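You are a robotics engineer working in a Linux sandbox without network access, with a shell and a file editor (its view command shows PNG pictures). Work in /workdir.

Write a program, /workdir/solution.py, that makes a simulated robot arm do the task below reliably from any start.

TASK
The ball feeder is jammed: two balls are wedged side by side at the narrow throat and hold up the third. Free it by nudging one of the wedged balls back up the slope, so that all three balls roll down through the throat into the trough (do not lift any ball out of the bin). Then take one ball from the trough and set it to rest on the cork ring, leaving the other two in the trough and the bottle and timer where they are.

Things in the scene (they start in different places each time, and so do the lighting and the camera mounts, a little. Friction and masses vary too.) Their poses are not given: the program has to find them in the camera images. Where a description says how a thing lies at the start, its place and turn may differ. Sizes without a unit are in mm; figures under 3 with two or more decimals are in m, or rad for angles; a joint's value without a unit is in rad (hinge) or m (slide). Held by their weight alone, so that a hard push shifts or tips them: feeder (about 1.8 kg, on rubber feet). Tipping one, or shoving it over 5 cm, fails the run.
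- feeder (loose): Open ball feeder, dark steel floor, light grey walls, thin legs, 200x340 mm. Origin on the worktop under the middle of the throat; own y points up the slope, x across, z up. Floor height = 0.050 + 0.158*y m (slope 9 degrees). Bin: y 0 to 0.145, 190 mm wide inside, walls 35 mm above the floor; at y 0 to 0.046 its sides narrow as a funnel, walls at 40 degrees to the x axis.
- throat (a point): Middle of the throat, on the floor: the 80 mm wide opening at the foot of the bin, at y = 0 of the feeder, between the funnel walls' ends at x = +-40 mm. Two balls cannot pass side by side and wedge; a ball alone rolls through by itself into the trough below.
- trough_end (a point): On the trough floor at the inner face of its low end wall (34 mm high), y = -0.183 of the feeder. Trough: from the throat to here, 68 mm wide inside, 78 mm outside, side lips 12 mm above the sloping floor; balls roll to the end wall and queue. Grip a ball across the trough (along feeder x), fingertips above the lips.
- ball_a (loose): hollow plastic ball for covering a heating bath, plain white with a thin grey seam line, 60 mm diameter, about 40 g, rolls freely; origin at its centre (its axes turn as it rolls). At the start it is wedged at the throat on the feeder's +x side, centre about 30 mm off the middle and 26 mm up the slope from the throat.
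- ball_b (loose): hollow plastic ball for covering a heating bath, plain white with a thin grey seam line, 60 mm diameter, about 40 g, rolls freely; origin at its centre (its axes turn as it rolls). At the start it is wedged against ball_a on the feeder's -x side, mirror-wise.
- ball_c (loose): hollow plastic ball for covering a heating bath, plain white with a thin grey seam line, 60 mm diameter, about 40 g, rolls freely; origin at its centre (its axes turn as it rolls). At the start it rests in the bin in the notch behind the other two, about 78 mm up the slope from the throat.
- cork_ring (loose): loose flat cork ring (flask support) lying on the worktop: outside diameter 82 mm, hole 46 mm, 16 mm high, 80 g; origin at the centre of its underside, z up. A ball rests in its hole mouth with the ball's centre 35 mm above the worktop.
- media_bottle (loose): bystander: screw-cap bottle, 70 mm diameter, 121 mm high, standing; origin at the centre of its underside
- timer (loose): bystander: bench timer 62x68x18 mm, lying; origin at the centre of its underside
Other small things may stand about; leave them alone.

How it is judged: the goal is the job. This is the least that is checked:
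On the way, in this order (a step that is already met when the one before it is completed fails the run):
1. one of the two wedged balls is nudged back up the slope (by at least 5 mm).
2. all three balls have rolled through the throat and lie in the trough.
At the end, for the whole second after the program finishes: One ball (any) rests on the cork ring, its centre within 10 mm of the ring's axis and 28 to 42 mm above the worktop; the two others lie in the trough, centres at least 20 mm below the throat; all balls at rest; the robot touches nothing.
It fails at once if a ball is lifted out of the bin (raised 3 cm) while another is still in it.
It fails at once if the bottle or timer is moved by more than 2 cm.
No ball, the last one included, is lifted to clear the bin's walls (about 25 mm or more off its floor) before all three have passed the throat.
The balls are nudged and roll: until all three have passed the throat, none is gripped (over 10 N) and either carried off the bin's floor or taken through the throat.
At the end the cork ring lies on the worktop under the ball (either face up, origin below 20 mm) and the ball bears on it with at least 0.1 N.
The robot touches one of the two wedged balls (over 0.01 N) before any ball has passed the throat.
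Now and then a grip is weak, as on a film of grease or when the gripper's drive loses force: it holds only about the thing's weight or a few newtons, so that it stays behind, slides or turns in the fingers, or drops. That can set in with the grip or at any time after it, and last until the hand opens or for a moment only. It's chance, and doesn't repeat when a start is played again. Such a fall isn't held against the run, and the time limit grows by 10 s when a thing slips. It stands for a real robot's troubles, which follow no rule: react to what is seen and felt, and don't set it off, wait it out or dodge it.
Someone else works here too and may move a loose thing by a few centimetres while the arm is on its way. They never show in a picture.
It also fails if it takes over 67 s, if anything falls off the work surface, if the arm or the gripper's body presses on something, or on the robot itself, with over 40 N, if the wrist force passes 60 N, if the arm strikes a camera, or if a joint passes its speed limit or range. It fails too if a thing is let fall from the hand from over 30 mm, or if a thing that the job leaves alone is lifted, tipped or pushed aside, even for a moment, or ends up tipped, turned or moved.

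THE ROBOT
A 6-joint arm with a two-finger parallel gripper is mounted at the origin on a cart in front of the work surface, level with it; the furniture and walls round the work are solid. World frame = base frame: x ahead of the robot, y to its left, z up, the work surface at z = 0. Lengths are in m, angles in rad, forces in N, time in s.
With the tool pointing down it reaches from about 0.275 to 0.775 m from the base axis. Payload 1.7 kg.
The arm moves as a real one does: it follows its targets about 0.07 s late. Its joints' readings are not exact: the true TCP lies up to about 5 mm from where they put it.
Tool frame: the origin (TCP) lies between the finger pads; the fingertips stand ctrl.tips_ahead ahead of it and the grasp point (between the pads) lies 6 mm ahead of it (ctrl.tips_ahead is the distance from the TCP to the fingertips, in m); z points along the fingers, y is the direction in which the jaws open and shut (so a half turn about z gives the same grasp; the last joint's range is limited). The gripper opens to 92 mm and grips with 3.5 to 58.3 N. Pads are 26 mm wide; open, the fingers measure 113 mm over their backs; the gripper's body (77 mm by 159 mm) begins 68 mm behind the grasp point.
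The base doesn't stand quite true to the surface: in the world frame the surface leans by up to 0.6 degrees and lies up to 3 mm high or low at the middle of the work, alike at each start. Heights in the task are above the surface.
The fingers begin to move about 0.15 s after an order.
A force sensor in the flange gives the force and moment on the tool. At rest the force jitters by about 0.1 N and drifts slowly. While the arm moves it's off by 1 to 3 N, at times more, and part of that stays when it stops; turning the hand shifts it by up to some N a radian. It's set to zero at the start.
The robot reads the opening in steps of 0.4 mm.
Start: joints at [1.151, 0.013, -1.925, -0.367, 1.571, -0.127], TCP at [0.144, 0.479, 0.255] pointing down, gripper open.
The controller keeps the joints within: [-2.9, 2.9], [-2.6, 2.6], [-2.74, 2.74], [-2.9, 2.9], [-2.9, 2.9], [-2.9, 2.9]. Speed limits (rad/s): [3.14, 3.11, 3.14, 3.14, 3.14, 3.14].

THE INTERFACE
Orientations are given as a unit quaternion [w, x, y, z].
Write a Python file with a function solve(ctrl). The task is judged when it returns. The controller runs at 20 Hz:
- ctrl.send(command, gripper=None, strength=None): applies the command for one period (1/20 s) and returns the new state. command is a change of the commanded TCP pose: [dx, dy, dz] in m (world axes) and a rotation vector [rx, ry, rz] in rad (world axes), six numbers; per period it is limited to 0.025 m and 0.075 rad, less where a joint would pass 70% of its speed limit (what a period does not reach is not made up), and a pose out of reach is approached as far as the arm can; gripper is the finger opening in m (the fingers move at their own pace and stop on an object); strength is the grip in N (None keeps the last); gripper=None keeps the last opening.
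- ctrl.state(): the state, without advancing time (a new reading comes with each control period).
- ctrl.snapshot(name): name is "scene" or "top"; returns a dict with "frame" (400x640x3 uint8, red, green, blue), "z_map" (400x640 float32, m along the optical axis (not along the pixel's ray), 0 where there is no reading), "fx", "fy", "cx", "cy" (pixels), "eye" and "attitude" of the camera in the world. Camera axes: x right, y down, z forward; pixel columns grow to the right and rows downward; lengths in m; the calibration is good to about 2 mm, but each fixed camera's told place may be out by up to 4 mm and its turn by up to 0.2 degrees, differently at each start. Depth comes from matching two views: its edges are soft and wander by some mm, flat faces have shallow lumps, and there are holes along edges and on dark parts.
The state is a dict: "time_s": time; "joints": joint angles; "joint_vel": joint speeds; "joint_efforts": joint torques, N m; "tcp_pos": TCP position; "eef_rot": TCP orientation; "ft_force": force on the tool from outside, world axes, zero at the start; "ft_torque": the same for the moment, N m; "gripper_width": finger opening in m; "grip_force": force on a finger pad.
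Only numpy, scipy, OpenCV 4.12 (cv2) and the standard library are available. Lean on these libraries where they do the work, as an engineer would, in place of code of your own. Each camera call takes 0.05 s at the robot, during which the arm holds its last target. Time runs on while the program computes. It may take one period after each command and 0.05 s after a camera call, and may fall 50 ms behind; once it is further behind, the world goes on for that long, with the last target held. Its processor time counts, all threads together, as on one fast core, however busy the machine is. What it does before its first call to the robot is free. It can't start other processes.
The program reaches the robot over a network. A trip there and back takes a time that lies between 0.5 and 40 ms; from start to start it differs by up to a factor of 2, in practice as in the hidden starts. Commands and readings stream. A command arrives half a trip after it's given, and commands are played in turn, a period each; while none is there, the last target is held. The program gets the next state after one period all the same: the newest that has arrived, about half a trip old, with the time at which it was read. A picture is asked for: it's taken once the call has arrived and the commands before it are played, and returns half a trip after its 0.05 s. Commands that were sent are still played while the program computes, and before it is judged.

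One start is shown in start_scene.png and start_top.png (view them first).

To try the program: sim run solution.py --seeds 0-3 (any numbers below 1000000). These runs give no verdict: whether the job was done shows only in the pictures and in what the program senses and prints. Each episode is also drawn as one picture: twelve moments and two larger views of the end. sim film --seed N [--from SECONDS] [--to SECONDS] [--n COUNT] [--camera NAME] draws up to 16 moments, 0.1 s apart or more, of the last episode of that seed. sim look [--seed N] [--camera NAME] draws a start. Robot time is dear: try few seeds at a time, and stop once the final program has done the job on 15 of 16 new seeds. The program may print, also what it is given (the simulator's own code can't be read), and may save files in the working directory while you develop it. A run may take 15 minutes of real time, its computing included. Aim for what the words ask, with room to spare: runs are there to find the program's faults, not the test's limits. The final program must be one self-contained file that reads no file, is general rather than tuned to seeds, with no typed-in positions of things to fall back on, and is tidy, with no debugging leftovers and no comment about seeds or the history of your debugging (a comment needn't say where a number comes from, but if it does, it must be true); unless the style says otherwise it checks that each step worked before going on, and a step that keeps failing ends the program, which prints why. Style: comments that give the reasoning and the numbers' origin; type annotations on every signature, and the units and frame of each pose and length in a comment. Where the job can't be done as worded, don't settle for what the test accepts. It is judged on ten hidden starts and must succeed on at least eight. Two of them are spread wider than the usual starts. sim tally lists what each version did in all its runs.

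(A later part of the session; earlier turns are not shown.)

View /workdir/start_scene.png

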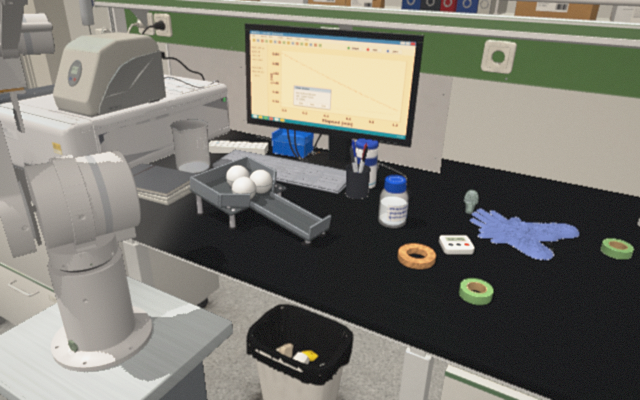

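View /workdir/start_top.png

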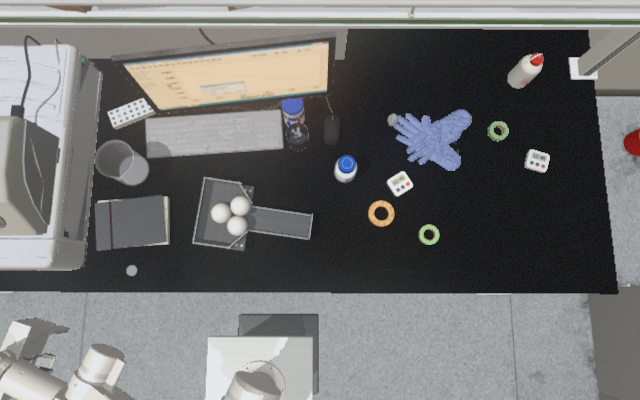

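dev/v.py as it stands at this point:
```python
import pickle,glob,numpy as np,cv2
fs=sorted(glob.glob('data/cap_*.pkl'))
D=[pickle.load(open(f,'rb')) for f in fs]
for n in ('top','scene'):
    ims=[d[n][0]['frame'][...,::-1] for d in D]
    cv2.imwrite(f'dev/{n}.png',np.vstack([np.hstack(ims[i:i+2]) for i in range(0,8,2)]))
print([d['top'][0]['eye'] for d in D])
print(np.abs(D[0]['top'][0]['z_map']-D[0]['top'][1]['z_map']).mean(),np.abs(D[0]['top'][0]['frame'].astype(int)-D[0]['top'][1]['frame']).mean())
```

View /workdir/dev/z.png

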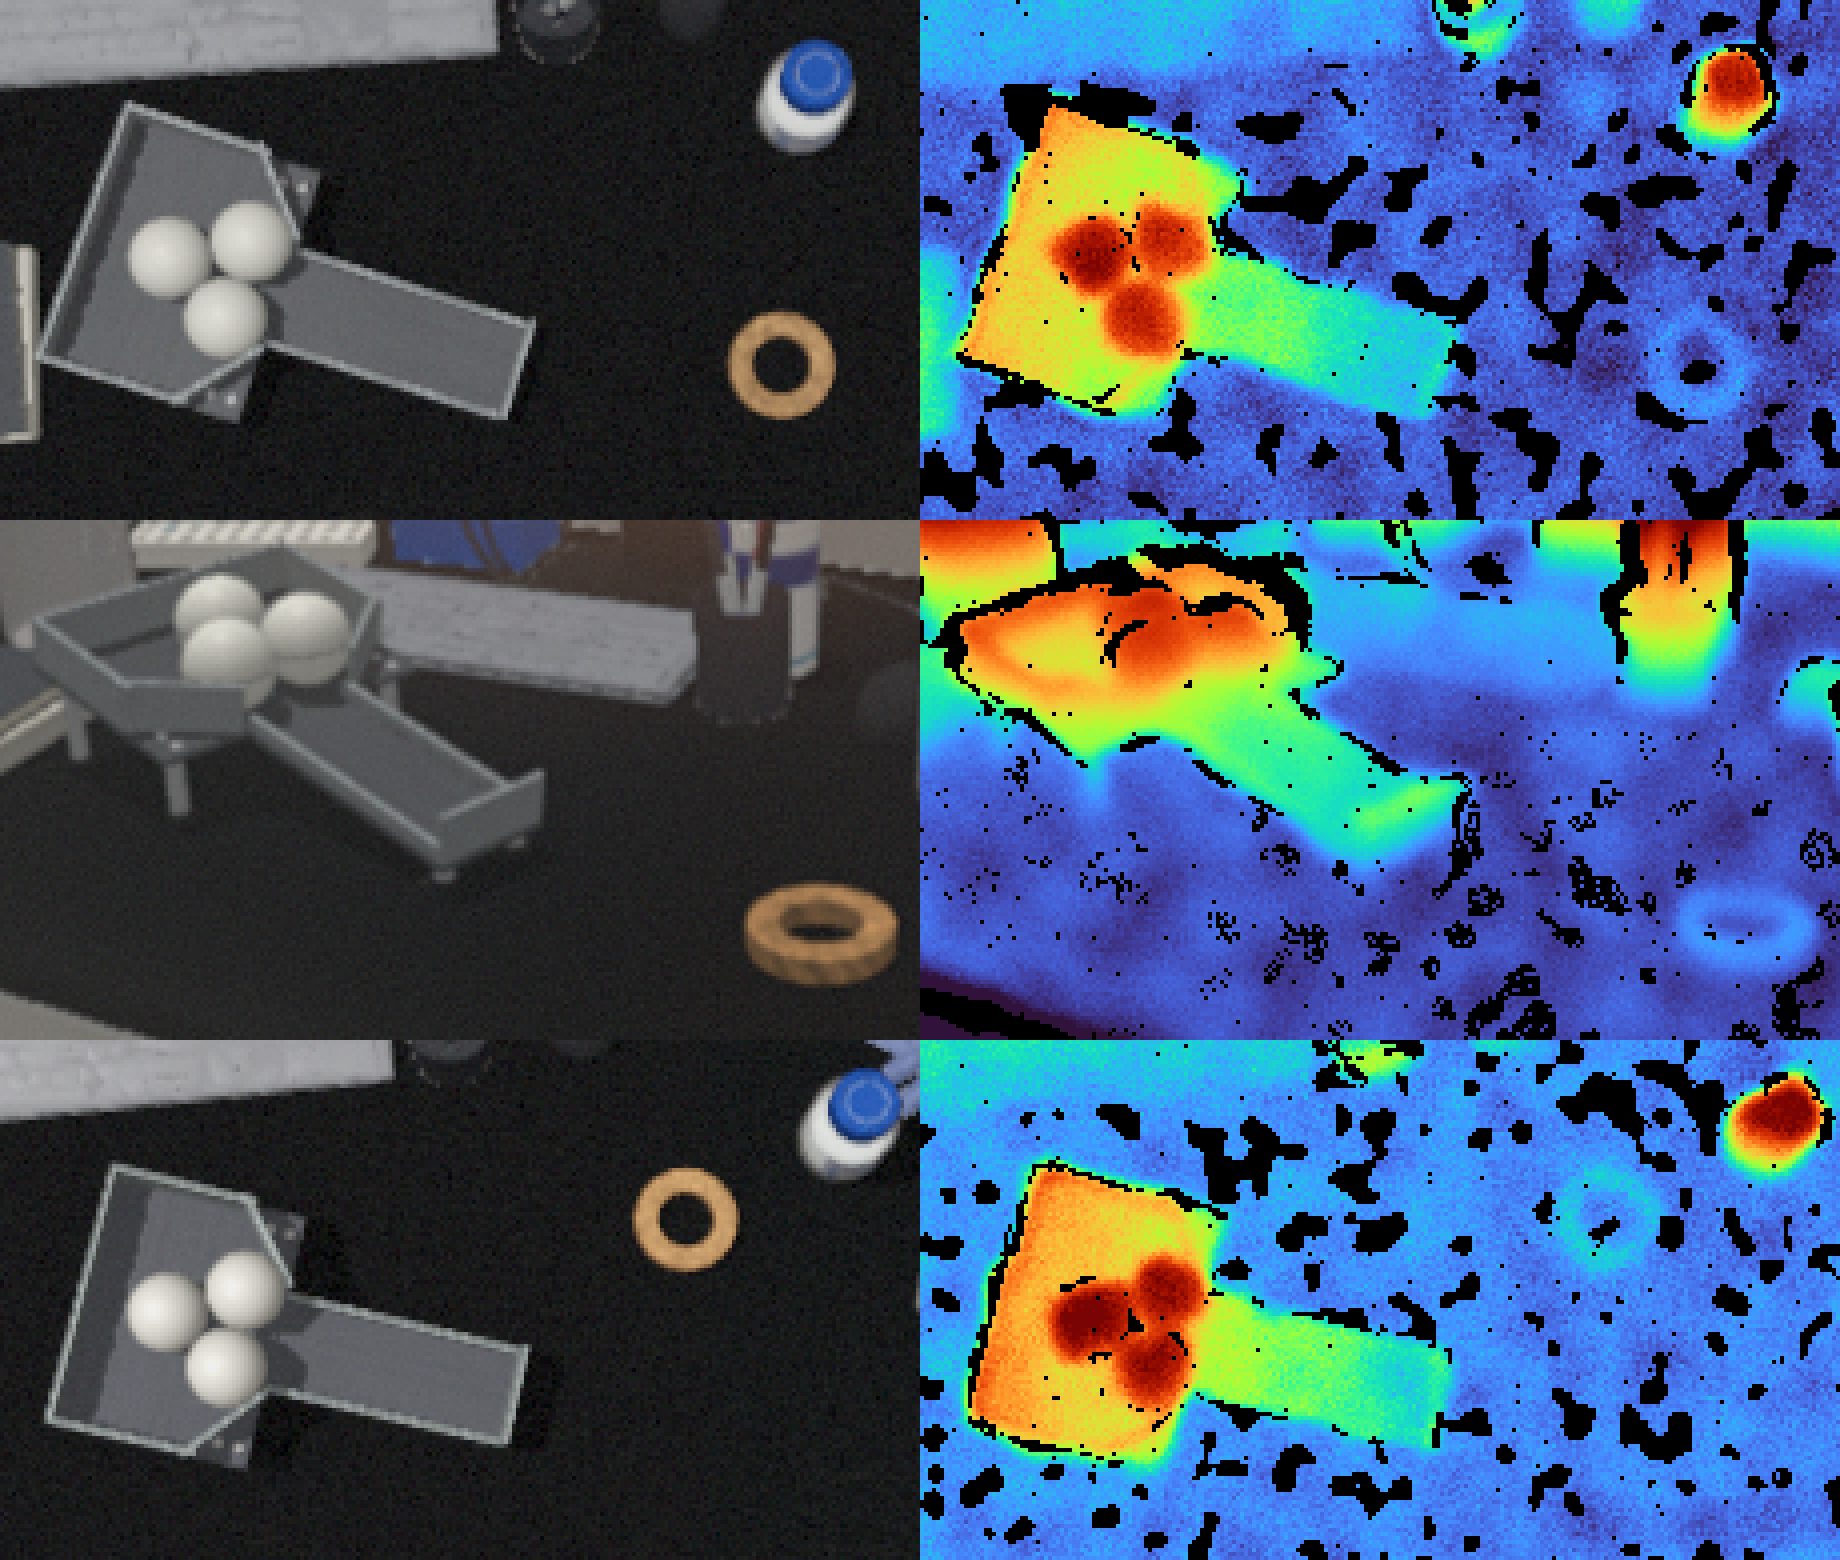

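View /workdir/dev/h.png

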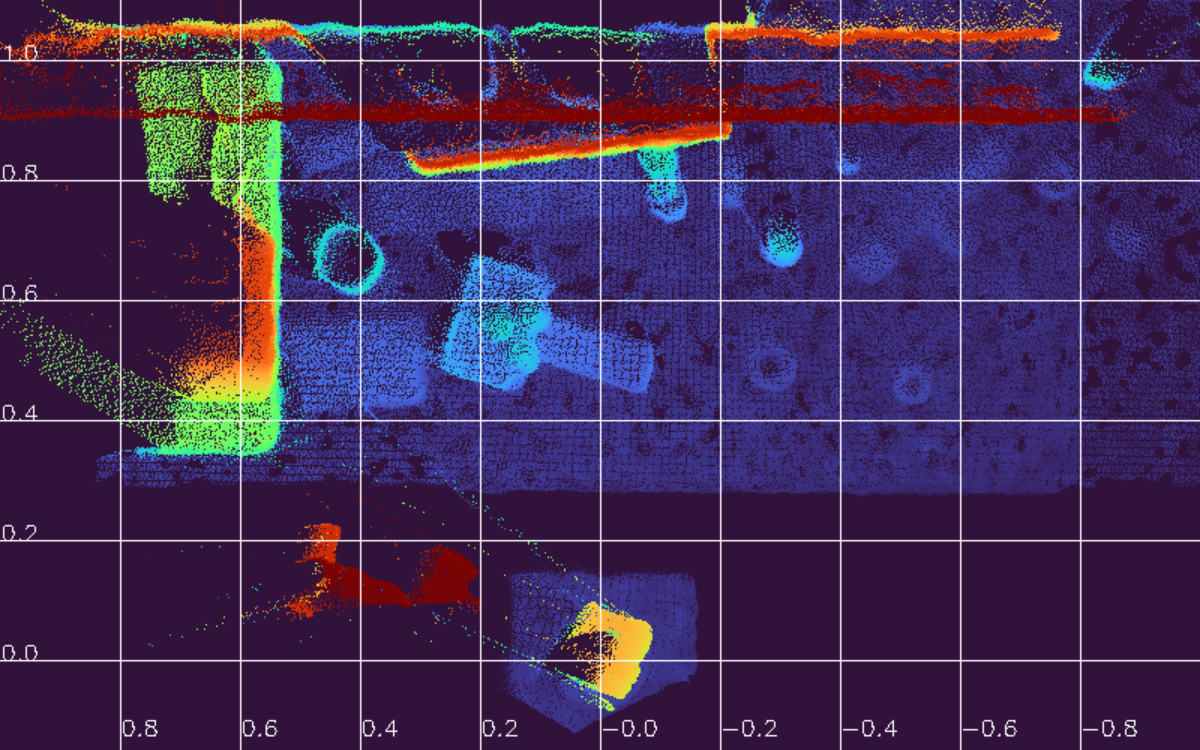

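```bash
cd /workdir; cat > dev/p.py <<'E'
import pickle,glob,numpy as np,cv2,time
from scipy.spatial.transform import Rotation as R
from scipy import ndimage, optimize
fs=sorted(glob.glob('data/cap_*.pkl'))
D=[pickle.load(open(f,'rb')) for f in fs]
class View:
    def __init__(s,d):
        s.rgb=d['frame'];s.z=d['z_map'];s.eye=d['eye'];s.R=R.from_quat(d['attitude'],scalar_first=True).as_matrix()
        s.f=np.array([d['fx'],d['fy']]);s.c=np.array([d['cx'],d['cy']])
        s.g=cv2.cvtColor(s.rgb,cv2.COLOR_RGB2GRAY).astype(np.float32)
    def proj(s,p):
        q=(p-s.eye)@s.R; return q[...,:2]/q[...,2:]*s.f+s.c
def rect(v,pose,h,sc=.001):
    X,Y=np.meshgrid(np.arange(-.12,.12,sc),np.arange(.17,-.21,-sc))
    c,s=np.cos(pose[2]),np.sin(pose[2])
    P=np.stack([pose[0]+c*X-s*Y,pose[1]+s*X+c*Y,.05+.158*Y+h],-1)
    uv=v.proj(P).astype(np.float32)
    return cv2.remap(v.rgb,uv[...,0],uv[...,1],cv2.INTER_CUBIC)
def model():
    segs=[((-.0975,.1475,.035),(.0975,.1475,.035)),((-.0365,-.1855,.034),(.0365,-.1855,.034))]
    for k in(1,-1):
        segs+=[((k*.0975,.05,.035),(k*.0975,.145,.035)),((k*.0416,-.002,.035),(k*.0966,.044,.035)),((k*.0365,-.01,.012),(k*.0365,-.175,.012))]
    P=np.vstack([np.linspace(a,b,int(np.linalg.norm(np.subtract(a,b))/.008)+1) for a,b in segs])
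    a=np.radians(9)
    return np.stack([P[:,0],P[:,1]-P[:,2]*np.sin(a),.05+.158*P[:,1]+P[:,2]*np.cos(a)],-1)
M=model()
def W(poses,M=M):
    c,s=np.cos(poses[...,2:]),np.sin(poses[...,2:])
    x=poses[...,:1]+c*M[:,0]-s*M[:,1];y=poses[...,1:2]+s*M[:,0]+c*M[:,1]
    return np.stack([x,y,np.broadcast_to(M[:,2],x.shape)],-1)
def ridge(v):
    g=cv2.GaussianBlur(v.g,(0,0),.6)
    t=cv2.morphologyEx(g,cv2.MORPH_TOPHAT,np.ones((5,5),np.uint8))
    return t
def score(v,im,poses):
    uv=v.proj(W(poses)); return ndimage.map_coordinates(im,[uv[...,1],uv[...,0]],order=1).mean(-1)
if __name__=='__main__':
  out=[];rs=[]
  for d in D:
    v=View(d['top'][0]);t=ridge(v);b=cv2.GaussianBlur(np.minimum(t,30),(0,0),1.5)
    G=np.stack(np.meshgrid(np.arange(.45,.7,.008),np.arange(-.05,.2,.008),np.arange(-.5,.5,.04)),-1).reshape(-1,3)
    p=G[score(v,b,G).argmax()]
    res=[]
    for n in('top','scene'):
      for k in range(2):
        v=View(d[n][k]);t=ridge(v);q=p
        for sg in(1.5,.6):
          im=cv2.GaussianBlur(np.minimum(t,40),(0,0),sg)
          r=optimize.minimize(lambda x:-score(v,im,x),q,method='Nelder-Mead',options=dict(initial_simplex=q+np.vstack([np.zeros(3),np.diag([.004,.004,.02])]),xatol=1e-4,fatol=1e-2));q=r.x
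        print(n,np.round(q*1000,1),round(-r.fun,1),end=' | ')
      res.append(rect(v,q,.035));
      im=cv2.cvtColor(np.clip(t*6,0,255).astype(np.uint8),cv2.COLOR_GRAY2BGR);c=v.proj(np.array([q[0],q[1],.05])).astype(int)
      im=cv2.resize(im,None,fx=3,fy=3,interpolation=cv2.INTER_CUBIC)
      for u in v.proj(W(q)): cv2.circle(im,tuple(np.round(u*3+1).astype(int).tolist()),1,(0,0,255),-1)
      rs.append(im[c[1]*3-150:c[1]*3+150,c[0]*3-220:c[0]*3+230])
    print();out.append(res[0])
  cv2.imwrite('dev/r.png',np.vstack([np.hstack(rs[i:i+4]) for i in range(0,16,4)]))
  cv2.imwrite('dev/m.png',cv2.resize(np.mean(out,0).astype(np.uint8),None,fx=3,fy=3,interpolation=cv2.INTER_CUBIC))
E
python3 dev/p.py
```

View /workdir/dev/r.png

```text
top [608.8 -70.6  49.7] 26.3 | top [608.8 -70.6  49.8] 26.3 | scene [609.8 -64.5  50.1] 18.9 | scene [609.8 -64.4  50.5] 18.9 | 
top [ 538.2  100.4 -293. ] 27.6 | top [ 538.1  100.5 -293.1] 27.6 | scene [ 541.8  103.7 -304.5] 17.1 | scene [ 541.8  103.7 -304.6] 17.2 | 
top [595.1 105.3 268.8] 21.0 | top [595.1 105.3 268.8] 21.1 | scene [602.6 105.3 272.9] 8.7 | scene [602.6 105.4 273.7] 8.7 | 
top [ 523.2   33.4 -246.4] 29.6 | top [ 523.2   33.4 -246.5] 29.7 | scene [ 518.9   36.6 -254.3] 19.7 | scene [ 519.2   36.9 -254.3] 19.6 | 
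top [ 532.3  -12.2 -131.5] 26.2 | top [ 532.3  -12.2 -131.5] 26.3 | scene [ 535.7   -7.8 -130.9] 24.8 | scene [ 535.8   -7.9 -131.8] 24.8 | 
top [ 550.6   72.8 -256.9] 30.4 | top [ 550.6   72.8 -256.8] 30.4 | scene [ 554.8   78.  -256.9] 27.1 | scene [ 554.8   78.  -256.8] 27.1 | 
top [522.3  22.  -73.2] 30.5 | top [522.3  22.  -73.1] 30.6 | scene [527.6  28.6 -79.8] 23.4 | scene [527.7  28.7 -79.2] 23.3 | 
top [ 440.4   79.4 -162.7] 28.8 | top [ 440.4   79.5 -163. ] 28.8 | scene [ 438.8   80.  -174.2] 27.0 | scene [ 438.8   80.  -174.1] 26.9 |
```

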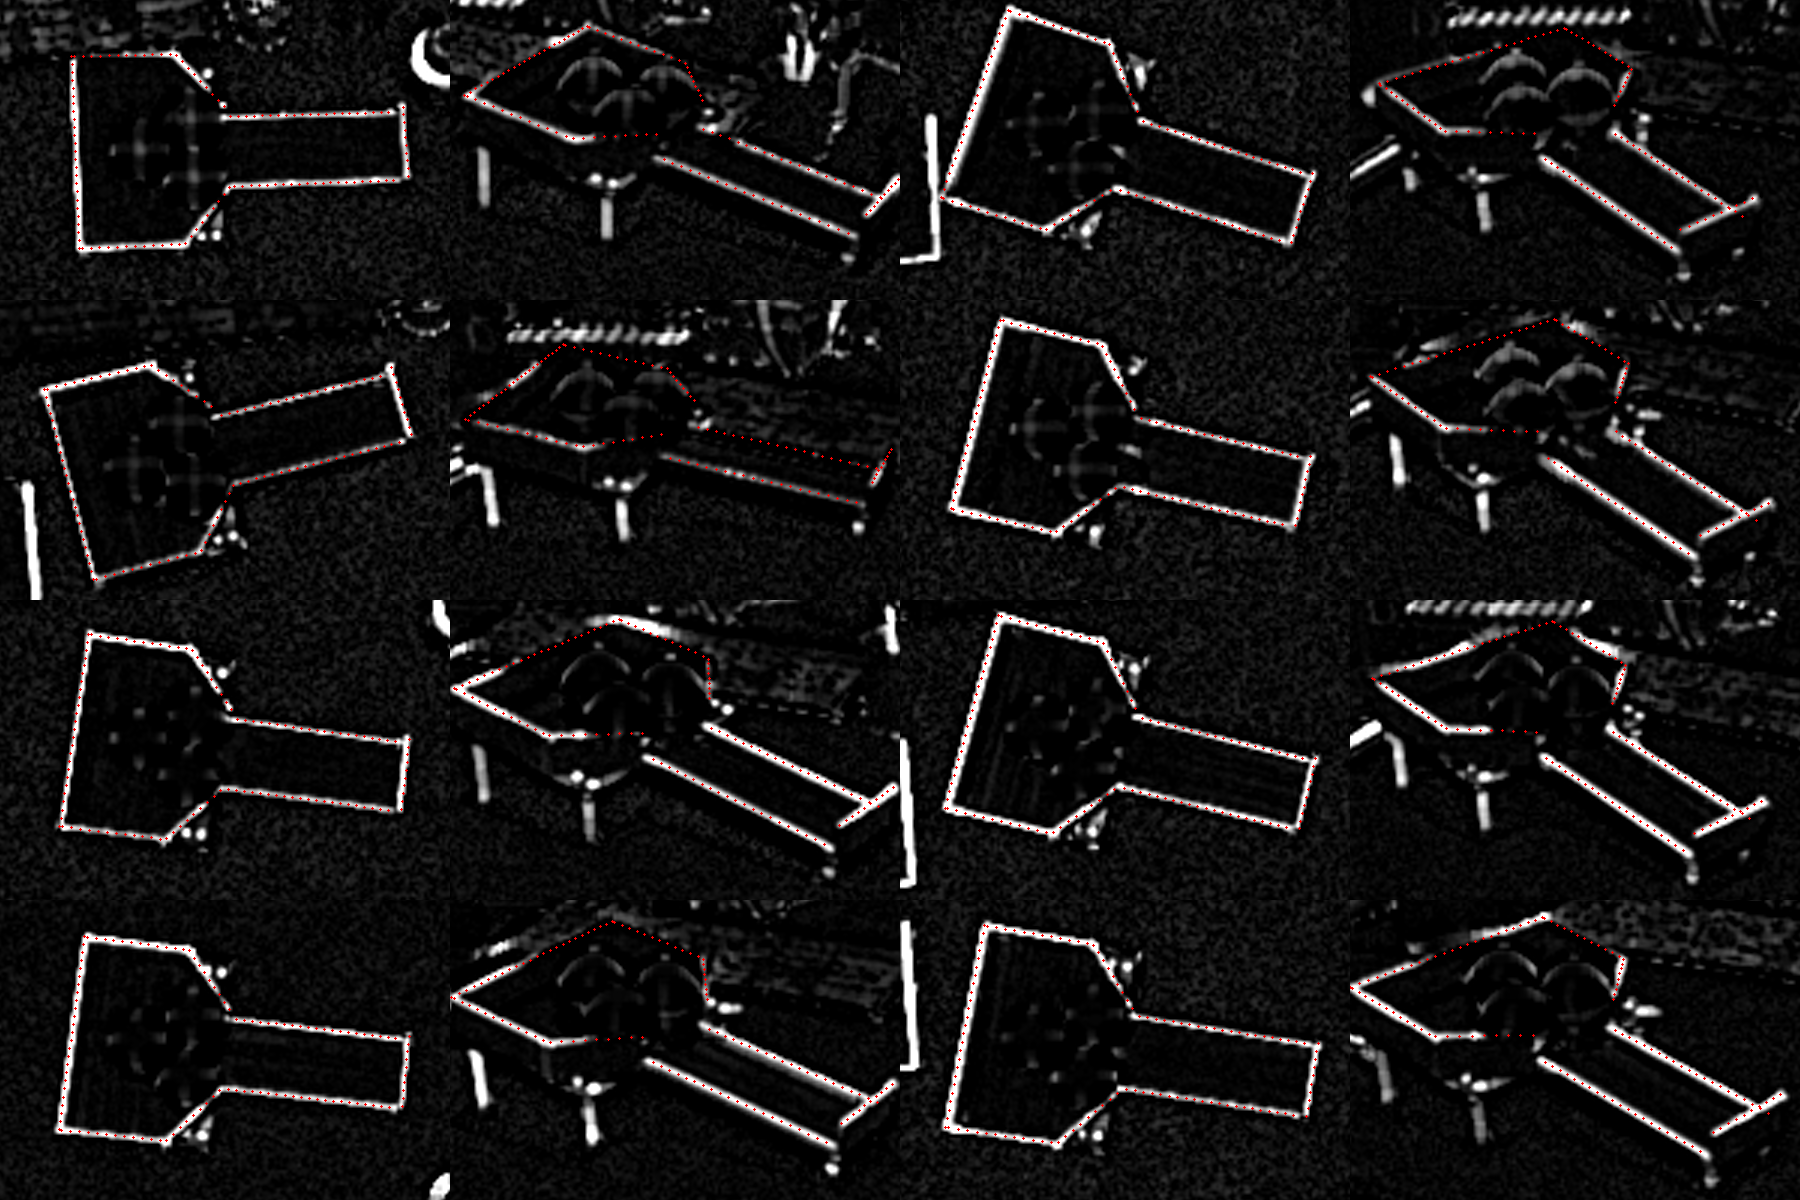

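```bash
cd /workdir; cat > solution.py <<'E'
"""Free the jammed ball feeder, then set one ball on the cork ring.

The program is a loop of "look, then do the next thing that is missing": with the arm drawn back,
the top camera finds the feeder, the balls and the ring; the arm then nudges a wedged ball or
carries a ball to the ring. So each step is checked by the next look, and a new jam, a slipped
ball or a moved thing is simply the next state to deal with.

Units are m, rad, N and s. Frames:
  world   the robot's base: x ahead, y left, z up, worktop at z = 0.
  feeder  origin on the worktop under the throat: x across, y up the slope, z up. Its pose is
          [x, y, yaw] in the world.
  tool    z along the fingers (always down here), y along the jaws' travel. The hand's "yaw" is
          the heading of tool x in the world.
"""
from __future__ import annotations

from dataclasses import dataclass
from typing import Any

import cv2
import numpy as np
from scipy import ndimage, optimize
from scipy.spatial.transform import Rotation

Array = np.ndarray

# ---- Sizes from the task description (m) ----
BALL_RADIUS = 0.030
FLOOR_AT_THROAT, FLOOR_GRADE = 0.050, 0.158  # floor height = 0.050 + 0.158 * feeder y
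SLOPE = float(np.arctan(FLOOR_GRADE))  # rad
BIN_HALF_WIDTH, BIN_BACK = 0.095, 0.145
TROUGH_HALF_WIDTH, TROUGH_END = 0.034, -0.183
PAST_THROAT = -0.020  # feeder y below which a ball counts as lying in the trough
RING_RADIUS, RING_HEIGHT = 0.041, 0.016
SEAT_HEIGHT = 0.035  # centre of a ball that rests on the ring
REACH = (0.275, 0.775)  # from the base axis, tool down
JAWS_OPEN = 0.092
FINGERS_HALF = (0.013, 0.0565)  # open fingers, along tool x and y
BODY_HALF = (0.0385, 0.0795)  # gripper body, along tool x and y
BODY_ABOVE_TIPS = 0.079  # 68 mm behind the grasp point, which is 11 mm behind the tips
PERIOD = 0.05  # s

# ---- Choices ----
TRAVEL_HEIGHT = 0.17  # m, fingertips: even a held ball clears the 121 mm bottle
TIPS_BELOW_CENTRE = 0.009  # m: the pads cover a ball's equator and pass 9 mm over the 12 mm lips
NUDGE_HEIGHT = 0.022  # m, tips over the floor: below a ball's equator, above the lips
NUDGE_ANGLE = np.radians(55)  # from feeder x: steeper than the 40 degree wall, so no squeeze
NUDGE_LENGTH = 0.030  # m: 25 mm of it up the slope, well over camera and arm errors together
GRIP_FORCE = 20.0  # N: fifty times a ball's weight
TOUCH_FORCE = 3.0  # N: change that counts as contact in a slow, straight descent
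BUMP_FORCE = 12.0  # N: well over the sensor's error in motion, well under the 40 N limit
FAST, CAREFUL, SLOW = 0.45, 0.15, 0.05  # m/s, peak speeds
CREEP = 0.015  # m/s, when feeling for contact
MAX_NUDGES, MAX_TRANSFERS = 5, 4


class GiveUp(Exception):
    """The job can't go on; the message says why."""


class Retry(Exception):
    """This attempt is spoilt; draw back, look again and start the step afresh."""


def heading(angle: float) -> Array:
    """Horizontal unit vector (3,) at `angle` (rad) from the x axis."""
    return np.array([np.cos(angle), np.sin(angle), 0.0])


def at_height(point: Array, z: float) -> Array:
    """The point (m) straight above or below `point`, at height z (m)."""
    return np.array([point[0], point[1], z])


def floor_height(y: float | Array) -> float | Array:
    """Height (m) of the feeder's floor over the worktop at feeder y (m)."""
    return FLOOR_AT_THROAT + FLOOR_GRADE * y


def to_world(pose: Array, points: Array) -> Array:
    """Points (..., 3) in m from the frame of pose(s) [x, y, yaw] to the world; shapes broadcast."""
    cos, sin = np.cos(pose[..., 2]), np.sin(pose[..., 2])
    x = pose[..., 0] + cos * points[..., 0] - sin * points[..., 1]
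    y = pose[..., 1] + sin * points[..., 0] + cos * points[..., 1]
    return np.stack(np.broadcast_arrays(x, y, points[..., 2]), axis=-1)


def to_local(pose: Array, points: Array) -> Array:
    """World points (..., 3) in m in the frame of one pose [x, y, yaw]."""
    return to_world(np.array([0.0, 0.0, -pose[2]]), points - at_height(pose, 0.0))


def within_reach(points: Array, margin: float = 0.0) -> Array:
    """Which world points (..., 3) in m lie ahead of the robot and within reach + margin (m)."""
    radius = np.hypot(points[..., 0], points[..., 1])
    return (points[..., 0] > 0) & (radius > REACH[0] - margin) & (radius < REACH[1] + margin)


# ------------------------------------------------------------------------------------ Seeing
# Depth is lumpy and, in the top camera, off by a centimetre or more. So things are located in the
# colour picture, by meeting the pixel's ray with the height they are known to have; depth only
# tells things apart and maps obstacles.


class View:
    """One picture with its camera model. Pixels are (column, row); points are world, in m."""

    def __init__(self, shot: dict[str, Any]) -> None:
        self.grey = cv2.cvtColor(shot["frame"], cv2.COLOR_RGB2GRAY).astype(np.float32)
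        self.hsv = cv2.cvtColor(cv2.GaussianBlur(shot["frame"], (0, 0), 0.6), cv2.COLOR_RGB2HSV)
        self.depth = shot["z_map"]
        self.eye = np.asarray(shot["eye"])
        self.axes = Rotation.from_quat(shot["attitude"], scalar_first=True).as_matrix()
        self.focal = np.array([shot["fx"], shot["fy"]])
        self.centre = np.array([shot["cx"], shot["cy"]])

    def project(self, points: Array) -> Array:
        """Pixels (..., 2) of world points (..., 3)."""
        local = (points - self.eye) @ self.axes
        return local[..., :2] / local[..., 2:] * self.focal + self.centre

    def rays(self, pixels: Array) -> Array:
        """World directions (..., 3) of pixels (..., 2), scaled to 1 along the optical axis."""
        flat = (pixels - self.centre) / self.focal
        return flat @ self.axes[:, :2].T + self.axes[:, 2]

    def on_plane(self, pixels: Array, z: float) -> Array:
        """World points (..., 3) where the pixels' rays meet the height z (m)."""
        rays = self.rays(pixels)
        return self.eye + rays * (z - self.eye[2]) / rays[..., 2:]

    def cloud(self) -> Array:
        """World point per pixel (NaN in holes), with depth scaled to put the worktop at z = 0."""
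        rows, columns = np.indices(self.depth.shape)
        offsets = self.rays(np.dstack([columns, rows])) * self.depth[..., None]
        offsets[self.depth <= 0] = np.nan
        points = self.eye + offsets
        # Most of what is within reach and near z = 0 is bare worktop.
        level = np.median(points[within_reach(points) & (np.abs(points[..., 2]) < 0.04), 2])
        return self.eye + offsets * self.eye[2] / (self.eye[2] - level)


def sample(image: Array, pixels: Array) -> Array:
    """Bilinear values of a one-channel image at pixels (..., 2)."""
    return ndimage.map_coordinates(image, [pixels[..., 1], pixels[..., 0]], order=1)


def wall_tops() -> Array:
    """Points (N, 3) in m, feeder frame, 10 mm apart along the middle of the 5 mm wall tops."""
    # Each end is (x, y of the wall's foot, wall height).
    walls = [((-0.0975, 0.1475, 0.035), (0.0975, 0.1475, 0.035)),  # back of the bin
             ((-0.0365, -0.1855, 0.034), (0.0365, -0.1855, 0.034))]  # end of the trough
    for side in (-1, 1):
        walls += [((side * 0.0975, 0.050, 0.035), (side * 0.0975, 0.145, 0.035)),  # bin side
                  ((side * 0.0416, -0.002, 0.035), (side * 0.0966, 0.044, 0.035)),  # funnel
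                  ((side * 0.0365, -0.010, 0.012), (side * 0.0365, -0.175, 0.012))]  # lip
    x, y, height = np.vstack([np.linspace(a, b, int(np.linalg.norm(np.subtract(a, b)) / 0.01) + 1)
                              for a, b in walls]).T
    # The walls stand square to the sloping floor.
    return np.column_stack([x, y - height * np.sin(SLOPE), floor_height(y) + height * np.cos(SLOPE)])


WALL_TOPS = wall_tops()


class FeederFinder:
    """Fits the feeder's pose to a picture, in which its wall tops are thin bright lines."""

    def __init__(self, view: View) -> None:
        self.view = view
        # A top-hat keeps what is bright and under 5 pixels wide; the cap (grey levels) keeps a
        # few glaring spots from outweighing the whole outline.
        smooth = cv2.GaussianBlur(view.grey, (0, 0), 0.6)
        lines = np.minimum(cv2.morphologyEx(smooth, cv2.MORPH_TOPHAT, np.ones((5, 5))), 30.0)
        self.coarse = cv2.GaussianBlur(lines, (0, 0), 1.5)
        self.fine = cv2.GaussianBlur(lines, (0, 0), 0.6)

    def score(self, poses: Array, image: Array) -> Array:
        """Mean line strength (grey levels) under the outline, for world poses (..., 3)."""
        return sample(image, self.view.project(to_world(poses[..., None, :], WALL_TOPS))).mean(-1)

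    def refine(self, pose: Array) -> Array:
        """The best world pose [x, y, yaw] near one that is right to about a centimetre."""
        steps = np.vstack([np.zeros(3), np.diag([0.004, 0.004, 0.02])])
        for image in (self.coarse, self.fine):
            pose = optimize.minimize(
                lambda p: -self.score(p, image), pose, method="Nelder-Mead",
                options={"initial_simplex": pose + steps, "xatol": 2e-4, "fatol": 0.05}).x
        return pose

    def search(self, guess: Array, shift: float, turn: float) -> Array:
        """The best world pose within `shift` (m) and `turn` (rad) of the pose `guess`."""
        shifts = np.arange(-shift, shift + 1e-6, 0.008)  # the coarse image blurs over as much
        turns = np.arange(-turn, turn + 1e-6, 0.06)
        poses = guess + np.stack(np.meshgrid(shifts, shifts, turns), axis=-1).reshape(-1, 3)
        return self.refine(poses[np.argmax(self.score(poses, self.coarse))])

    def coverage(self, pose: Array) -> float:
        """Share of the outline, at a world pose, that lies on a line (over twice the noise)."""
        return float(np.mean(sample(self.fine, self.view.project(to_world(pose, WALL_TOPS))) > 8))


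def find_balls(top: View, cloud: Array) -> list[Array]:
    """Rough world centres (m) of the white balls in the top picture, the clearest first.

    Each lies on the ray through the ball's middle; only its height comes from depth.
    """
    radius = top.focal[0] * BALL_RADIUS / (top.eye[2] - 0.06)  # px; +-3 % from worktop to bin
    # Filter for a bright-inside step on a circle of that radius; it also splits touching balls.
    span = np.arange(-int(radius) - 4, int(radius) + 5)
    off_circle = np.hypot(*np.meshgrid(span, span)) - radius
    kernel = -off_circle * np.exp(-off_circle ** 2 / 2)
    inner, outer = np.maximum(kernel, 0), np.maximum(-kernel, 0)
    step = cv2.filter2D(top.grey, -1, inner / inner.sum() - outer / outer.sum())
    peaks = (step == cv2.dilate(step, np.ones((15, 15)))) & (step > 15)
    angles = np.linspace(0, 2 * np.pi, 32, endpoint=False)
    spokes = np.column_stack([np.cos(angles), np.sin(angles)])

    found = []
    for row, column in zip(*np.nonzero(peaks)):
        pixel = np.array([column, row], dtype=float)
        if not within_reach(top.on_plane(pixel, 0.06), margin=0.25):
            continue
        middle = np.s_[max(row - 3, 0):row + 4, max(column - 3, 0):column + 4]
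        heights = cloud[middle][..., 2]
        if np.isnan(heights).all():
            continue
        crown = float(np.nanmedian(heights))  # 0.06 m on the worktop, 0.13 m high in the bin
        face = np.concatenate([pixel + share * radius * spokes for share in (0.25, 0.5, 0.7)])
        shade = sample(top.grey, face)
        white = np.percentile(sample(top.hsv[..., 1], face), 90) < 60 and np.median(shade) > 100
        plain = np.percentile(shade, 5) > 0.55 * np.median(shade)
        edge = (sample(top.grey, pixel + (radius - 2) * spokes)
                - sample(top.grey, pixel + (radius + 1.5) * spokes))
        roundness = np.mean(edge > 10)  # two neighbours may hide a third of the edge
        if white and plain and roundness > 0.6 and 0.038 < crown < 0.16:
            # A parabola through the peak's neighbours gives the middle to a fraction of a pixel.
            for axis, (left, mid, right) in enumerate((step[row, column - 1:column + 2],
                                                       step[row - 1:row + 2, column])):
                pixel[axis] += 0.5 * (left - right) / min(left - 2 * mid + right, -1e-3)
            found.append((step[row, column], top.on_plane(pixel, crown - BALL_RADIUS)))
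    return [centre for _, centre in sorted(found, key=lambda entry: -entry[0])]


def find_ring(view: View) -> Array | None:
    """World centre (m, at z = 0) of the cork ring, or None if its whole rim isn't in view."""
    # Cork is orange-brown (OpenCV hue about 15); the tape rolls about are green.
    mask = cv2.inRange(view.hsv, (6, 70, 45), (24, 255, 255))
    mask = cv2.morphologyEx(mask, cv2.MORPH_CLOSE, np.ones((3, 3)))
    angles = np.linspace(0, 2 * np.pi, 36, endpoint=False)
    rims = np.array([at_height(RING_RADIUS * heading(a), z)
                     for a in angles for z in (0.0, RING_HEIGHT)])
    best, best_misfit = None, 0.3
    for contour in cv2.findContours(mask, cv2.RETR_EXTERNAL, cv2.CHAIN_APPROX_SIMPLE)[0]:
        hull = cv2.convexHull(contour).astype(np.float32)
        moments = cv2.moments(hull)
        if moments["m00"] < 100:  # px; the ring covers over 400 in either camera
            continue
        pixel = np.array([moments["m10"], moments["m01"]]) / moments["m00"]
        centre = at_height(view.on_plane(pixel, RING_HEIGHT / 2), 0.0)
        if not within_reach(centre, margin=0.1):
            continue
        # Compare with the outline that a ring at this place would have: 1 - overlap / union.
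        model = cv2.convexHull(view.project(centre + rims).astype(np.float32))
        overlap = cv2.intersectConvexConvex(hull, model)[0]
        misfit = 1 - overlap / (moments["m00"] + cv2.contourArea(model) - overlap)
        if misfit < best_misfit:
            best, best_misfit = centre, misfit
    return best


@dataclass
class Layout:
    """What one look found. Positions are in m, in the world unless said otherwise."""

    feeder: Array  # pose [x, y, yaw]
    in_bin: list[Array]  # ball centres in the feeder frame, lowest first
    in_trough: list[Array]  # ball centres in the feeder frame, lowest first
    outside: list[Array]  # centres of balls on the ring or the worktop
    ring: Array | None
    cloud: Array  # (N, 3) points that stand out from the worktop
    side_view: View  # the scene camera's picture of the same moment

    def balls(self) -> Array:
        """World centres (N, 3) in m of all balls seen."""
        inside = [to_world(self.feeder, ball) for ball in self.in_bin + self.in_trough]
        return np.reshape(inside + self.outside, (-1, 3))


def read_layout(top: View, side: View, last_feeder: Array | None) -> Layout:
    """Interpret a pair of pictures; `last_feeder` is the feeder's last world pose, if any."""
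    cloud = top.cloud()
    balls = find_balls(top, cloud)
    finder = FeederFinder(top)
    if last_feeder is None:
        # At first the balls are in the bin, their mean 43 mm up the slope from the throat.
        raised = [ball for ball in balls if ball[2] > FLOOR_AT_THROAT][:3]
        if not raised:
            raise Retry("no balls seen in a feeder")
        feeder = finder.search(at_height(np.mean(raised, axis=0), 0.0), 0.056, np.pi)
    else:
        feeder = finder.refine(last_feeder)
        if finder.coverage(feeder) < 0.75:
            feeder = finder.search(last_feeder, 0.08, 0.42)
    if finder.coverage(feeder) < 0.6:
        raise Retry("the feeder's outline isn't seen")

    ring = find_ring(top)
    in_feeder, outside = [], []
    for ball in balls:
        pixel = top.project(ball)
        local = to_local(feeder, ball)
        for _ in range(2):  # the ball's height follows from its place on the slope, and vice versa
            z = floor_height(local[1]) + BALL_RADIUS / np.cos(SLOPE)
            local = to_local(feeder, top.on_plane(pixel, z))
        half_width = BIN_HALF_WIDTH if local[1] > 0 else TROUGH_HALF_WIDTH
        if abs(local[0]) < half_width and TROUGH_END < local[1] < BIN_BACK:
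            in_feeder.append(local)
        elif ball[2] < 2 * BALL_RADIUS:
            on_ring = ring is not None and np.linalg.norm((ball - ring)[:2]) < RING_RADIUS
            outside.append(top.on_plane(pixel, SEAT_HEIGHT if on_ring else BALL_RADIUS))
    in_feeder.sort(key=lambda ball: ball[1])
    return Layout(
        feeder=feeder,
        in_bin=[ball for ball in in_feeder if ball[1] >= PAST_THROAT],
        in_trough=[ball for ball in in_feeder if ball[1] < PAST_THROAT],
        outside=outside[:max(3 - len(in_feeder), 0)],
        ring=ring,
        cloud=cloud[cloud[..., 2] > 0.03],  # above the lumps of the depth map
        side_view=side)


def hand_clearance(cloud: Array, tips: Array, yaw: float) -> float:
    """Horizontal gap (m) from the open hand, tips at `tips` (world, m), to the cloud's points."""
    near = cloud[np.linalg.norm(cloud[:, :2] - tips[:2], axis=1) < 0.2]
    near = to_local(at_height(tips, yaw), near)
    near = near[np.hypot(near[:, 0], near[:, 1]) > RING_RADIUS + 0.005]  # not the target itself
    gap = np.inf
    # The body also minds points 25 mm below it, since depth rounds off the tops of things.
    for half, bottom in ((FINGERS_HALF, tips[2]), (BODY_HALF, tips[2] + BODY_ABOVE_TIPS - 0.025)):
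        beyond = np.maximum(np.abs(near[near[:, 2] > bottom, :2]) - half, 0)
        gap = min(gap, np.linalg.norm(beyond, axis=1).min(initial=np.inf))
    return float(gap)


def roomiest_yaw(cloud: Array, tips: Array, preferred: float) -> float:
    """The hand's world yaw (rad) with most room at `tips` (world, m), near `preferred` if free."""
    turns = np.radians(np.arange(-90, 90, 15))
    # More than 50 mm of room is no better; a turn of 1 rad must gain at least 3 mm.
    merit = [min(hand_clearance(cloud, tips, preferred + turn), 0.05) - 0.003 * abs(turn)
             for turn in turns]
    return preferred + float(turns[np.argmax(merit)])


# ------------------------------------------------------------------------------------ Moving


class Arm:
    """Straight moves of the fingertips (world, m), with the tool pointing down."""

    def __init__(self, ctrl: Any) -> None:
        self.ctrl = ctrl
        self.state = ctrl.state()
        self.target, self.yaw = self.tips(), self.measured_yaw()  # the commanded pose
        self.holding = False  # if set, moves watch that the ball stays between the pads

    def tips(self) -> Array:
        """Measured position of the fingertips (world, m)."""
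        return self.state["tcp_pos"] - np.array([0.0, 0.0, self.ctrl.tips_ahead])

    def measured_yaw(self) -> float:
        """Measured world heading (rad) of tool x."""
        x_axis = Rotation.from_quat(self.state["eef_rot"], scalar_first=True).apply([1, 0, 0])
        return float(np.arctan2(x_axis[1], x_axis[0]))

    def step(self, target: Array, yaw: float) -> None:
        """Command the tips to `target` (world, m) and `yaw` (rad) for one period."""
        self.state = self.ctrl.send([*(target - self.target), 0.0, 0.0, yaw - self.yaw])
        self.target, self.yaw = target, yaw
        # Jaws 8 mm narrower than the ball have left its equator by half a radius, or are empty.
        if self.holding and self.state["gripper_width"] < 2 * BALL_RADIUS - 0.008:
            self.holding = False
            raise Retry("the ball slipped from the fingers")

    def wait(self, seconds: float) -> None:
        """Hold the pose for `seconds`."""
        for _ in range(round(seconds / PERIOD)):
            self.step(self.target, self.yaw)

    def nearest_yaw(self, goal: Array, yaw: float) -> float:
        """Of `yaw` (world, rad) and its half turns, the nearest one the wrist has at `goal` (m)."""
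        # With the tool down the last joint follows the base's swing, less the hand's turn.
        swing = np.arctan2(goal[1], goal[0]) - np.arctan2(self.target[1], self.target[0])
        turn = (yaw - self.yaw + np.pi / 2) % np.pi - np.pi / 2
        wrist = self.state["joints"][5] + swing - turn
        if abs(wrist) > 2.6:  # rad; the range ends at 2.9
            turn += np.pi * np.sign(wrist)
        return self.yaw + turn

    def move(self, goal: Array, speed: float, yaw: float | None = None,
             guarded: bool = True) -> None:
        """Move to `goal` (world, m) and `yaw` (rad) at a peak `speed` (m/s); stop on a bump."""
        start, start_yaw, start_force = self.target, self.yaw, self.state["ft_force"]
        turn = 0.0 if yaw is None else self.nearest_yaw(goal, yaw) - start_yaw
        distance = np.linalg.norm(goal - start)
        # The smooth-step profile peaks at 1.5 times its mean speed and at an acceleration of
        # 6 * distance / time^2, kept to 2 m/s^2; the controller allows turns of 1.5 rad/s.
        duration = max(1.5 * distance / speed, np.sqrt(3 * distance), 1.5 * abs(turn) / 1.3)
        steps = max(int(np.ceil(duration / PERIOD)), 1)
        for t in np.arange(1, steps + 1) / steps:
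            share = t * t * (3 - 2 * t)
            self.step(start + share * (goal - start), start_yaw + share * turn)
            if guarded and np.linalg.norm(self.state["ft_force"] - start_force) > BUMP_FORCE:
                self.step(self.tips(), self.yaw)
                raise Retry("the hand bumped into something")

    def settle(self) -> None:
        """Let the arm catch up, and make up whatever the controller's limits cut from a move."""
        self.wait(0.2)
        goal, yaw = self.target, self.yaw
        lag = (yaw - self.measured_yaw() + np.pi) % (2 * np.pi) - np.pi
        if np.linalg.norm(goal - self.tips()) > 0.002 or abs(lag) > 0.02:
            self.target, self.yaw = self.tips(), yaw - lag
            self.move(goal, CAREFUL, yaw)
            self.wait(0.2)

    def feel_down(self, lowest: float) -> float | None:
        """Creep down; the tips' world height (m) at contact, or None if none above `lowest` (m)."""
        self.wait(0.15)
        # The sensor's offset wanders as the arm moves, so each reading is compared with that of
        # 0.3 s before: a contact builds up much faster than that.
        forces = [self.state["ft_force"][2]] * 6
        while self.target[2] > lowest:
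            self.step(self.target - np.array([0.0, 0.0, CREEP * PERIOD]), self.yaw)
            forces.append(self.state["ft_force"][2])
            if forces[-1] - min(forces[-7:]) > TOUCH_FORCE:
                height = float(self.tips()[2])
                self.step(at_height(self.target, height + 0.001), self.yaw)  # take the load off
                return height
        return None

    def order_jaws(self, opening: float) -> None:
        """Start the fingers toward `opening` (m)."""
        self.state = self.ctrl.send([0.0] * 6, gripper=opening, strength=GRIP_FORCE)

    def await_jaws(self) -> float:
        """Wait until the fingers have stopped; returns the opening (m)."""
        widths = [self.state["gripper_width"]]
        for _ in range(50):
            self.wait(PERIOD)
            widths.append(self.state["gripper_width"])
            # The first 0.3 s cover the 0.15 s in which the fingers don't yet answer.
            if len(widths) > 6 and np.ptp(widths[-3:]) < 0.0005:
                break
        return float(widths[-1])


# ------------------------------------------------------------------------------------ The job


class Job:
    """The look-and-act loop."""

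    def __init__(self, ctrl: Any) -> None:
        self.ctrl = ctrl
        self.arm = Arm(ctrl)
        self.lookout = self.arm.target.copy()  # world, m: from its start the arm hides nothing
        self.feeder: Array | None = None  # last world pose
        self.z_offset = 0.0  # m: height the arm reads, less true height over the worktop
        self.floor_felt = False

    def say(self, message: str) -> None:
        """Print a line of progress with the robot's time."""
        print(f"[{self.arm.state['time_s']:5.1f} s] {message}")

    def for_arm(self, point: Array) -> Array:
        """A point (world, m) with its height over the worktop turned into the arm's reading."""
        return point + np.array([0.0, 0.0, self.z_offset])

    def draw_back(self) -> None:
        """Rise straight up and return to where the cameras see all of the work."""
        arm = self.arm
        arm.move(at_height(arm.target, max(arm.target[2], TRAVEL_HEIGHT)), FAST, guarded=False)
        arm.move(self.lookout, FAST, arm.yaw, guarded=False)

    def look(self) -> Layout:
        """Take pictures until two in a row show three balls at rest, and the ring."""
        before, trouble = np.empty((0, 3)), ""
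        for _ in range(16):
            try:
                layout = read_layout(View(self.ctrl.snapshot("top")),
                                     View(self.ctrl.snapshot("scene")), self.feeder)
            except Retry as error:
                trouble = str(error)
            else:
                self.feeder, balls = layout.feeder, layout.balls()
                if len(balls) != 3:
                    trouble = f"{len(balls)} balls seen instead of 3"
                elif layout.ring is None:
                    trouble = "the cork ring isn't seen"
                elif len(before) == 3 and np.abs(balls - before).max() < 0.002:
                    return layout
                else:
                    trouble = "the balls don't come to rest"
                before = balls
            self.arm.wait(0.15)
        raise GiveUp(trouble)

    def check_feeder(self, layout: Layout) -> None:
        """Raise Retry if the feeder has been moved since the look.

        The hand now hides it from above, so the scene camera compares it with its own earlier
        picture, in which that camera's calibration error cancels.
        """
        then = FeederFinder(layout.side_view).refine(layout.feeder)
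        finder = FeederFinder(View(self.ctrl.snapshot("scene")))
        now = finder.search(then, 0.056, 0.18)
        shift = np.linalg.norm(to_world(now, WALL_TOPS) - to_world(then, WALL_TOPS), axis=1).max()
        if shift > 0.008 and finder.score(now, finder.fine) > 1.2 * finder.score(then, finder.fine):
            raise Retry(f"the feeder was moved by about {shift * 1000:.0f} mm")

    def nudge(self, layout: Layout) -> None:
        """Push a wedged ball up along its funnel wall with the shut fingers, from the throat."""
        arm = self.arm
        # Of the two lowest balls push the one that is already behind, so the other goes first.
        ball = layout.in_bin[:2][-1]
        angle = NUDGE_ANGLE if ball[0] > 0 else np.pi - NUDGE_ANGLE  # feeder frame
        reach = BALL_RADIUS + FINGERS_HALF[0]  # from the fingers' axis to the ball's centre

        def over_floor(point: Array, height: float) -> Array:
            """Arm target (world, m) `height` (m) over the floor at `point` (feeder frame, m)."""
            local = at_height(point, floor_height(point[1]) + height)
            return self.for_arm(to_world(layout.feeder, local))

        # Go down on the trough's centre line, 12 mm clear of the lowest ball.
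        entry = np.array([0.0, layout.in_bin[0][1] - reach - 0.012, 0.0])
        contact = ball - reach * heading(angle)
        arm.order_jaws(0.0)
        arm.move(at_height(over_floor(entry, 0.0), TRAVEL_HEIGHT), FAST, layout.feeder[2] + angle)
        arm.move(over_floor(entry, 0.075), CAREFUL)  # just above the balls' tops
        arm.settle()
        self.check_feeder(layout)
        if not self.floor_felt:
            # Arm and worktop may each be several mm out in height, and the later grip has only
            # 9 mm over the lips: so measure the height on the trough's floor, once.
            arm.move(over_floor(entry, 0.012), CAREFUL)
            floor = over_floor(entry, 0.0)[2]
            touched = arm.feel_down(floor - 0.012)
            if touched is None:
                raise Retry("the trough's floor wasn't felt")
            # The fingers' uphill edge touches first.
            self.z_offset = touched - floor - FLOOR_GRADE * FINGERS_HALF[0]
            self.floor_felt = True
        arm.move(over_floor(entry, NUDGE_HEIGHT), CAREFUL, guarded=False)
        arm.move(over_floor(contact, NUDGE_HEIGHT), SLOW)
        arm.move(over_floor(contact + NUDGE_LENGTH * heading(angle), NUDGE_HEIGHT), SLOW)
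        arm.wait(0.5)  # the freed ball rolls ahead meanwhile

    def pick(self, layout: Layout) -> None:
        """Grip a ball and lift it: one that lies outside the feeder, else the last in the queue."""
        arm = self.arm
        if layout.outside:
            ball = layout.outside[0]
            yaw = roomiest_yaw(layout.cloud, ball, arm.yaw)
        else:
            # No ball leans on the last one, so the others stay put. Tool y goes across the trough.
            ball = to_world(layout.feeder, layout.in_trough[-1])
            yaw = layout.feeder[2] + np.pi / 2
        if not within_reach(ball):
            raise GiveUp("the ball lies out of reach")
        grip = self.for_arm(at_height(ball, ball[2] - TIPS_BELOW_CENTRE))
        arm.order_jaws(JAWS_OPEN)
        arm.move(at_height(grip, TRAVEL_HEIGHT), FAST, yaw)
        arm.move(at_height(grip, grip[2] + 0.055), CAREFUL)  # just above the ball's top
        arm.settle()
        self.check_feeder(layout)
        arm.move(grip, CAREFUL / 2)
        arm.wait(0.1)
        arm.order_jaws(0.0)
        width = arm.await_jaws()
        if abs(width - 2 * BALL_RADIUS) > 0.004:
            raise Retry(f"the jaws shut to {width * 1000:.0f} mm, not on a ball's equator")
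        arm.holding = True
        arm.move(at_height(grip, TRAVEL_HEIGHT), CAREFUL)

    def place(self, layout: Layout) -> None:
        """Carry the held ball to the ring and lower it until the ring bears it."""
        arm = self.arm
        seat_tips = SEAT_HEIGHT - TIPS_BELOW_CENTRE
        ring, seen = layout.ring, find_ring(layout.side_view)
        yaw = roomiest_yaw(layout.cloud, at_height(ring, seat_tips), arm.yaw)
        arm.move(at_height(ring, TRAVEL_HEIGHT), CAREFUL * 1.5, yaw)
        # Down to 60 mm over the seat the scene camera still sees the ring under the hand.
        arm.move(self.for_arm(at_height(ring, seat_tips + 0.06)), CAREFUL)
        arm.settle()
        now = find_ring(View(self.ctrl.snapshot("scene")))
        if seen is not None and now is not None and np.linalg.norm(now - seen) > 0.004:
            self.say(f"the ring was moved by {np.linalg.norm(now - seen) * 1000:.0f} mm")
            ring = ring + now - seen
            yaw = roomiest_yaw(layout.cloud, at_height(ring, seat_tips), arm.yaw)
            arm.move(at_height(ring, arm.target[2]), CAREFUL, yaw)
        seat = self.for_arm(at_height(ring, seat_tips))
        arm.move(at_height(seat, seat[2] + 0.015), CAREFUL)
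        # The ring's mouth centres a ball that is let go anywhere inside it.
        touched = arm.feel_down(seat[2] - 0.008)
        self.say(f"touch {None if touched is None else touched - seat[2]}")

    def let_go(self) -> None:
        """Open the jaws where they are."""
        self.arm.holding = False
        self.arm.order_jaws(JAWS_OPEN)
        self.arm.await_jaws()

    def run(self) -> None:
        """Look and act until a ball is seen resting on the ring and two in the trough."""
        nudges = transfers = 0
        while True:
            layout = self.look()
            self.say(f"balls: {len(layout.in_bin)} in the bin, {len(layout.in_trough)} in the "
                     f"trough, {len(layout.outside)} outside")
            if len(layout.in_trough) == 2 and layout.outside:
                off_axis = np.linalg.norm((layout.outside[0] - layout.ring)[:2])
                if off_axis < 0.008:
                    self.say(f"done: the ball rests {off_axis * 1000:.1f} mm from the ring's axis")
                    return
            if len(layout.outside) > 1:
                raise GiveUp("more than one ball has left the feeder")
            try:
                if layout.in_bin:
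                    nudges += 1
                    if nudges > MAX_NUDGES:
                        raise GiveUp(f"the feeder is still jammed after {MAX_NUDGES} attempts")
                    self.nudge(layout)
                else:
                    transfers += 1
                    if transfers > MAX_TRANSFERS:
                        raise GiveUp(f"no ball is on the ring after {MAX_TRANSFERS} attempts")
                    try:
                        self.pick(layout)
                        self.place(layout)
                    finally:
                        self.let_go()
            except Retry as error:
                self.say(f"{error}; looking again")
            self.draw_back()


def solve(ctrl: Any) -> None:
    """Do the job, or print why it had to stop."""
    try:
        Job(ctrl).run()
    except GiveUp as error:
        print(f"Stopped: {error}")
E
cat > dev/off.py <<'E'
import sys,pickle,glob,time,numpy as np
sys.path.insert(0,'/workdir');import solution as S
np.set_printoptions(precision=1,suppress=True,linewidth=200)
for f in sorted(glob.glob('data/cap_*.pkl')):
    d=pickle.load(open(f,'rb'));t=time.process_time()
    top,side=S.View(d['top'][0]),S.View(d['scene'][0])
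    L=S.read_layout(top,side,None);t1=time.process_time()
    S.read_layout(top,side,L.feeder);t2=time.process_time()
    F=S.FeederFinder(side);a=F.refine(L.feeder);b=F.search(a,.056,.18);t3=time.process_time()
    print(L.feeder*1000,'%.2f'%S.FeederFinder(top).coverage(L.feeder),np.array(L.in_bin)[:,:2].ravel()*1000,len(S.find_balls(top,top.cloud())),L.ring*1000,(S.find_ring(side)-L.ring)*1000,(b-a)*1000,'%.2f %.2f %.2f'%(t1-t,t2-t1,t3-t2), [round(S.hand_clearance(L.cloud,S.at_height(L.ring,.026),y),3) for y in (0,1.57)])
E
python3 dev/off.py
```

```text
[608.8 -70.2  49.8] 0.90 [ 33.9  23.4 -30.6  25.3   0.7  79. ] 4 [ 405.9 -240.2    0. ] [-0.8  4.2  0. ] [0.  0.  0.1] 1.36 0.29 0.10 [0.158, 0.118]
[ 538.2  100.5 -293.6] 0.99 [-30.9  26.2  30.9  26.5  -0.   80.4] 4 [ 492.7 -284.5    0. ] [-3.4 -2.3  0. ] [0. 0. 0.] 0.86 0.25 0.09 [0.135, 0.096]
[595.2 105.4 267.7] 0.96 [ 33.5  24.7 -30.4  26.4   1.   79.7] 4 [ 328.8 -272.9    0. ] [ 1.1 -6.6  0. ] [-0.   0.  -0.4] 0.87 0.28 0.10 [inf, inf]
[ 523.1   33.2 -246.4] 1.00 [ 31.3  26.2 -31.1  26.2   0.3  81.3] 3 [ 619.5 -291.7    0. ] [-6.2  2.9  0. ] [0.  0.  0.1] 0.90 0.23 0.11 [0.024, 0.059]
[ 532.3  -12.4 -131.9] 0.99 [ 32.   25.4 -30.8  26.4   0.6  79.8] 4 [ 539.2 -349.3    0. ] [3.3 1.3 0. ] [ 0.  -0.   0.2] 0.74 0.29 0.08 [0.065, 0.04]
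[ 550.8   72.9 -255. ] 1.00 [-31.3  25.6  31.7  26.    0.3  80.1] 4 [ 464.2 -227.7    0. ] [2.6 0.8 0. ] [0.  0.1 0.4] 1.00 0.26 0.09 [0.065, 0.096]
[522.3  22.  -72.9] 1.00 [ 31.7  25.7 -30.5  26.6   0.2  80. ] 3 [ 373.5 -232.4    0. ] [2.6 4.4 0. ] [ 0.  0. -0.] 0.79 0.20 0.06 [0.087, 0.074]
[ 440.4   79.5 -162. ] 1.00 [-30.8  26.8  30.4  27.1  -0.   79.7] 4 [ 631.7 -317.3    0. ] [-6.3 -1.5  0. ] [-0.  -0.   0.1] 0.87 0.22 0.08 [0.037, 0.0]
```

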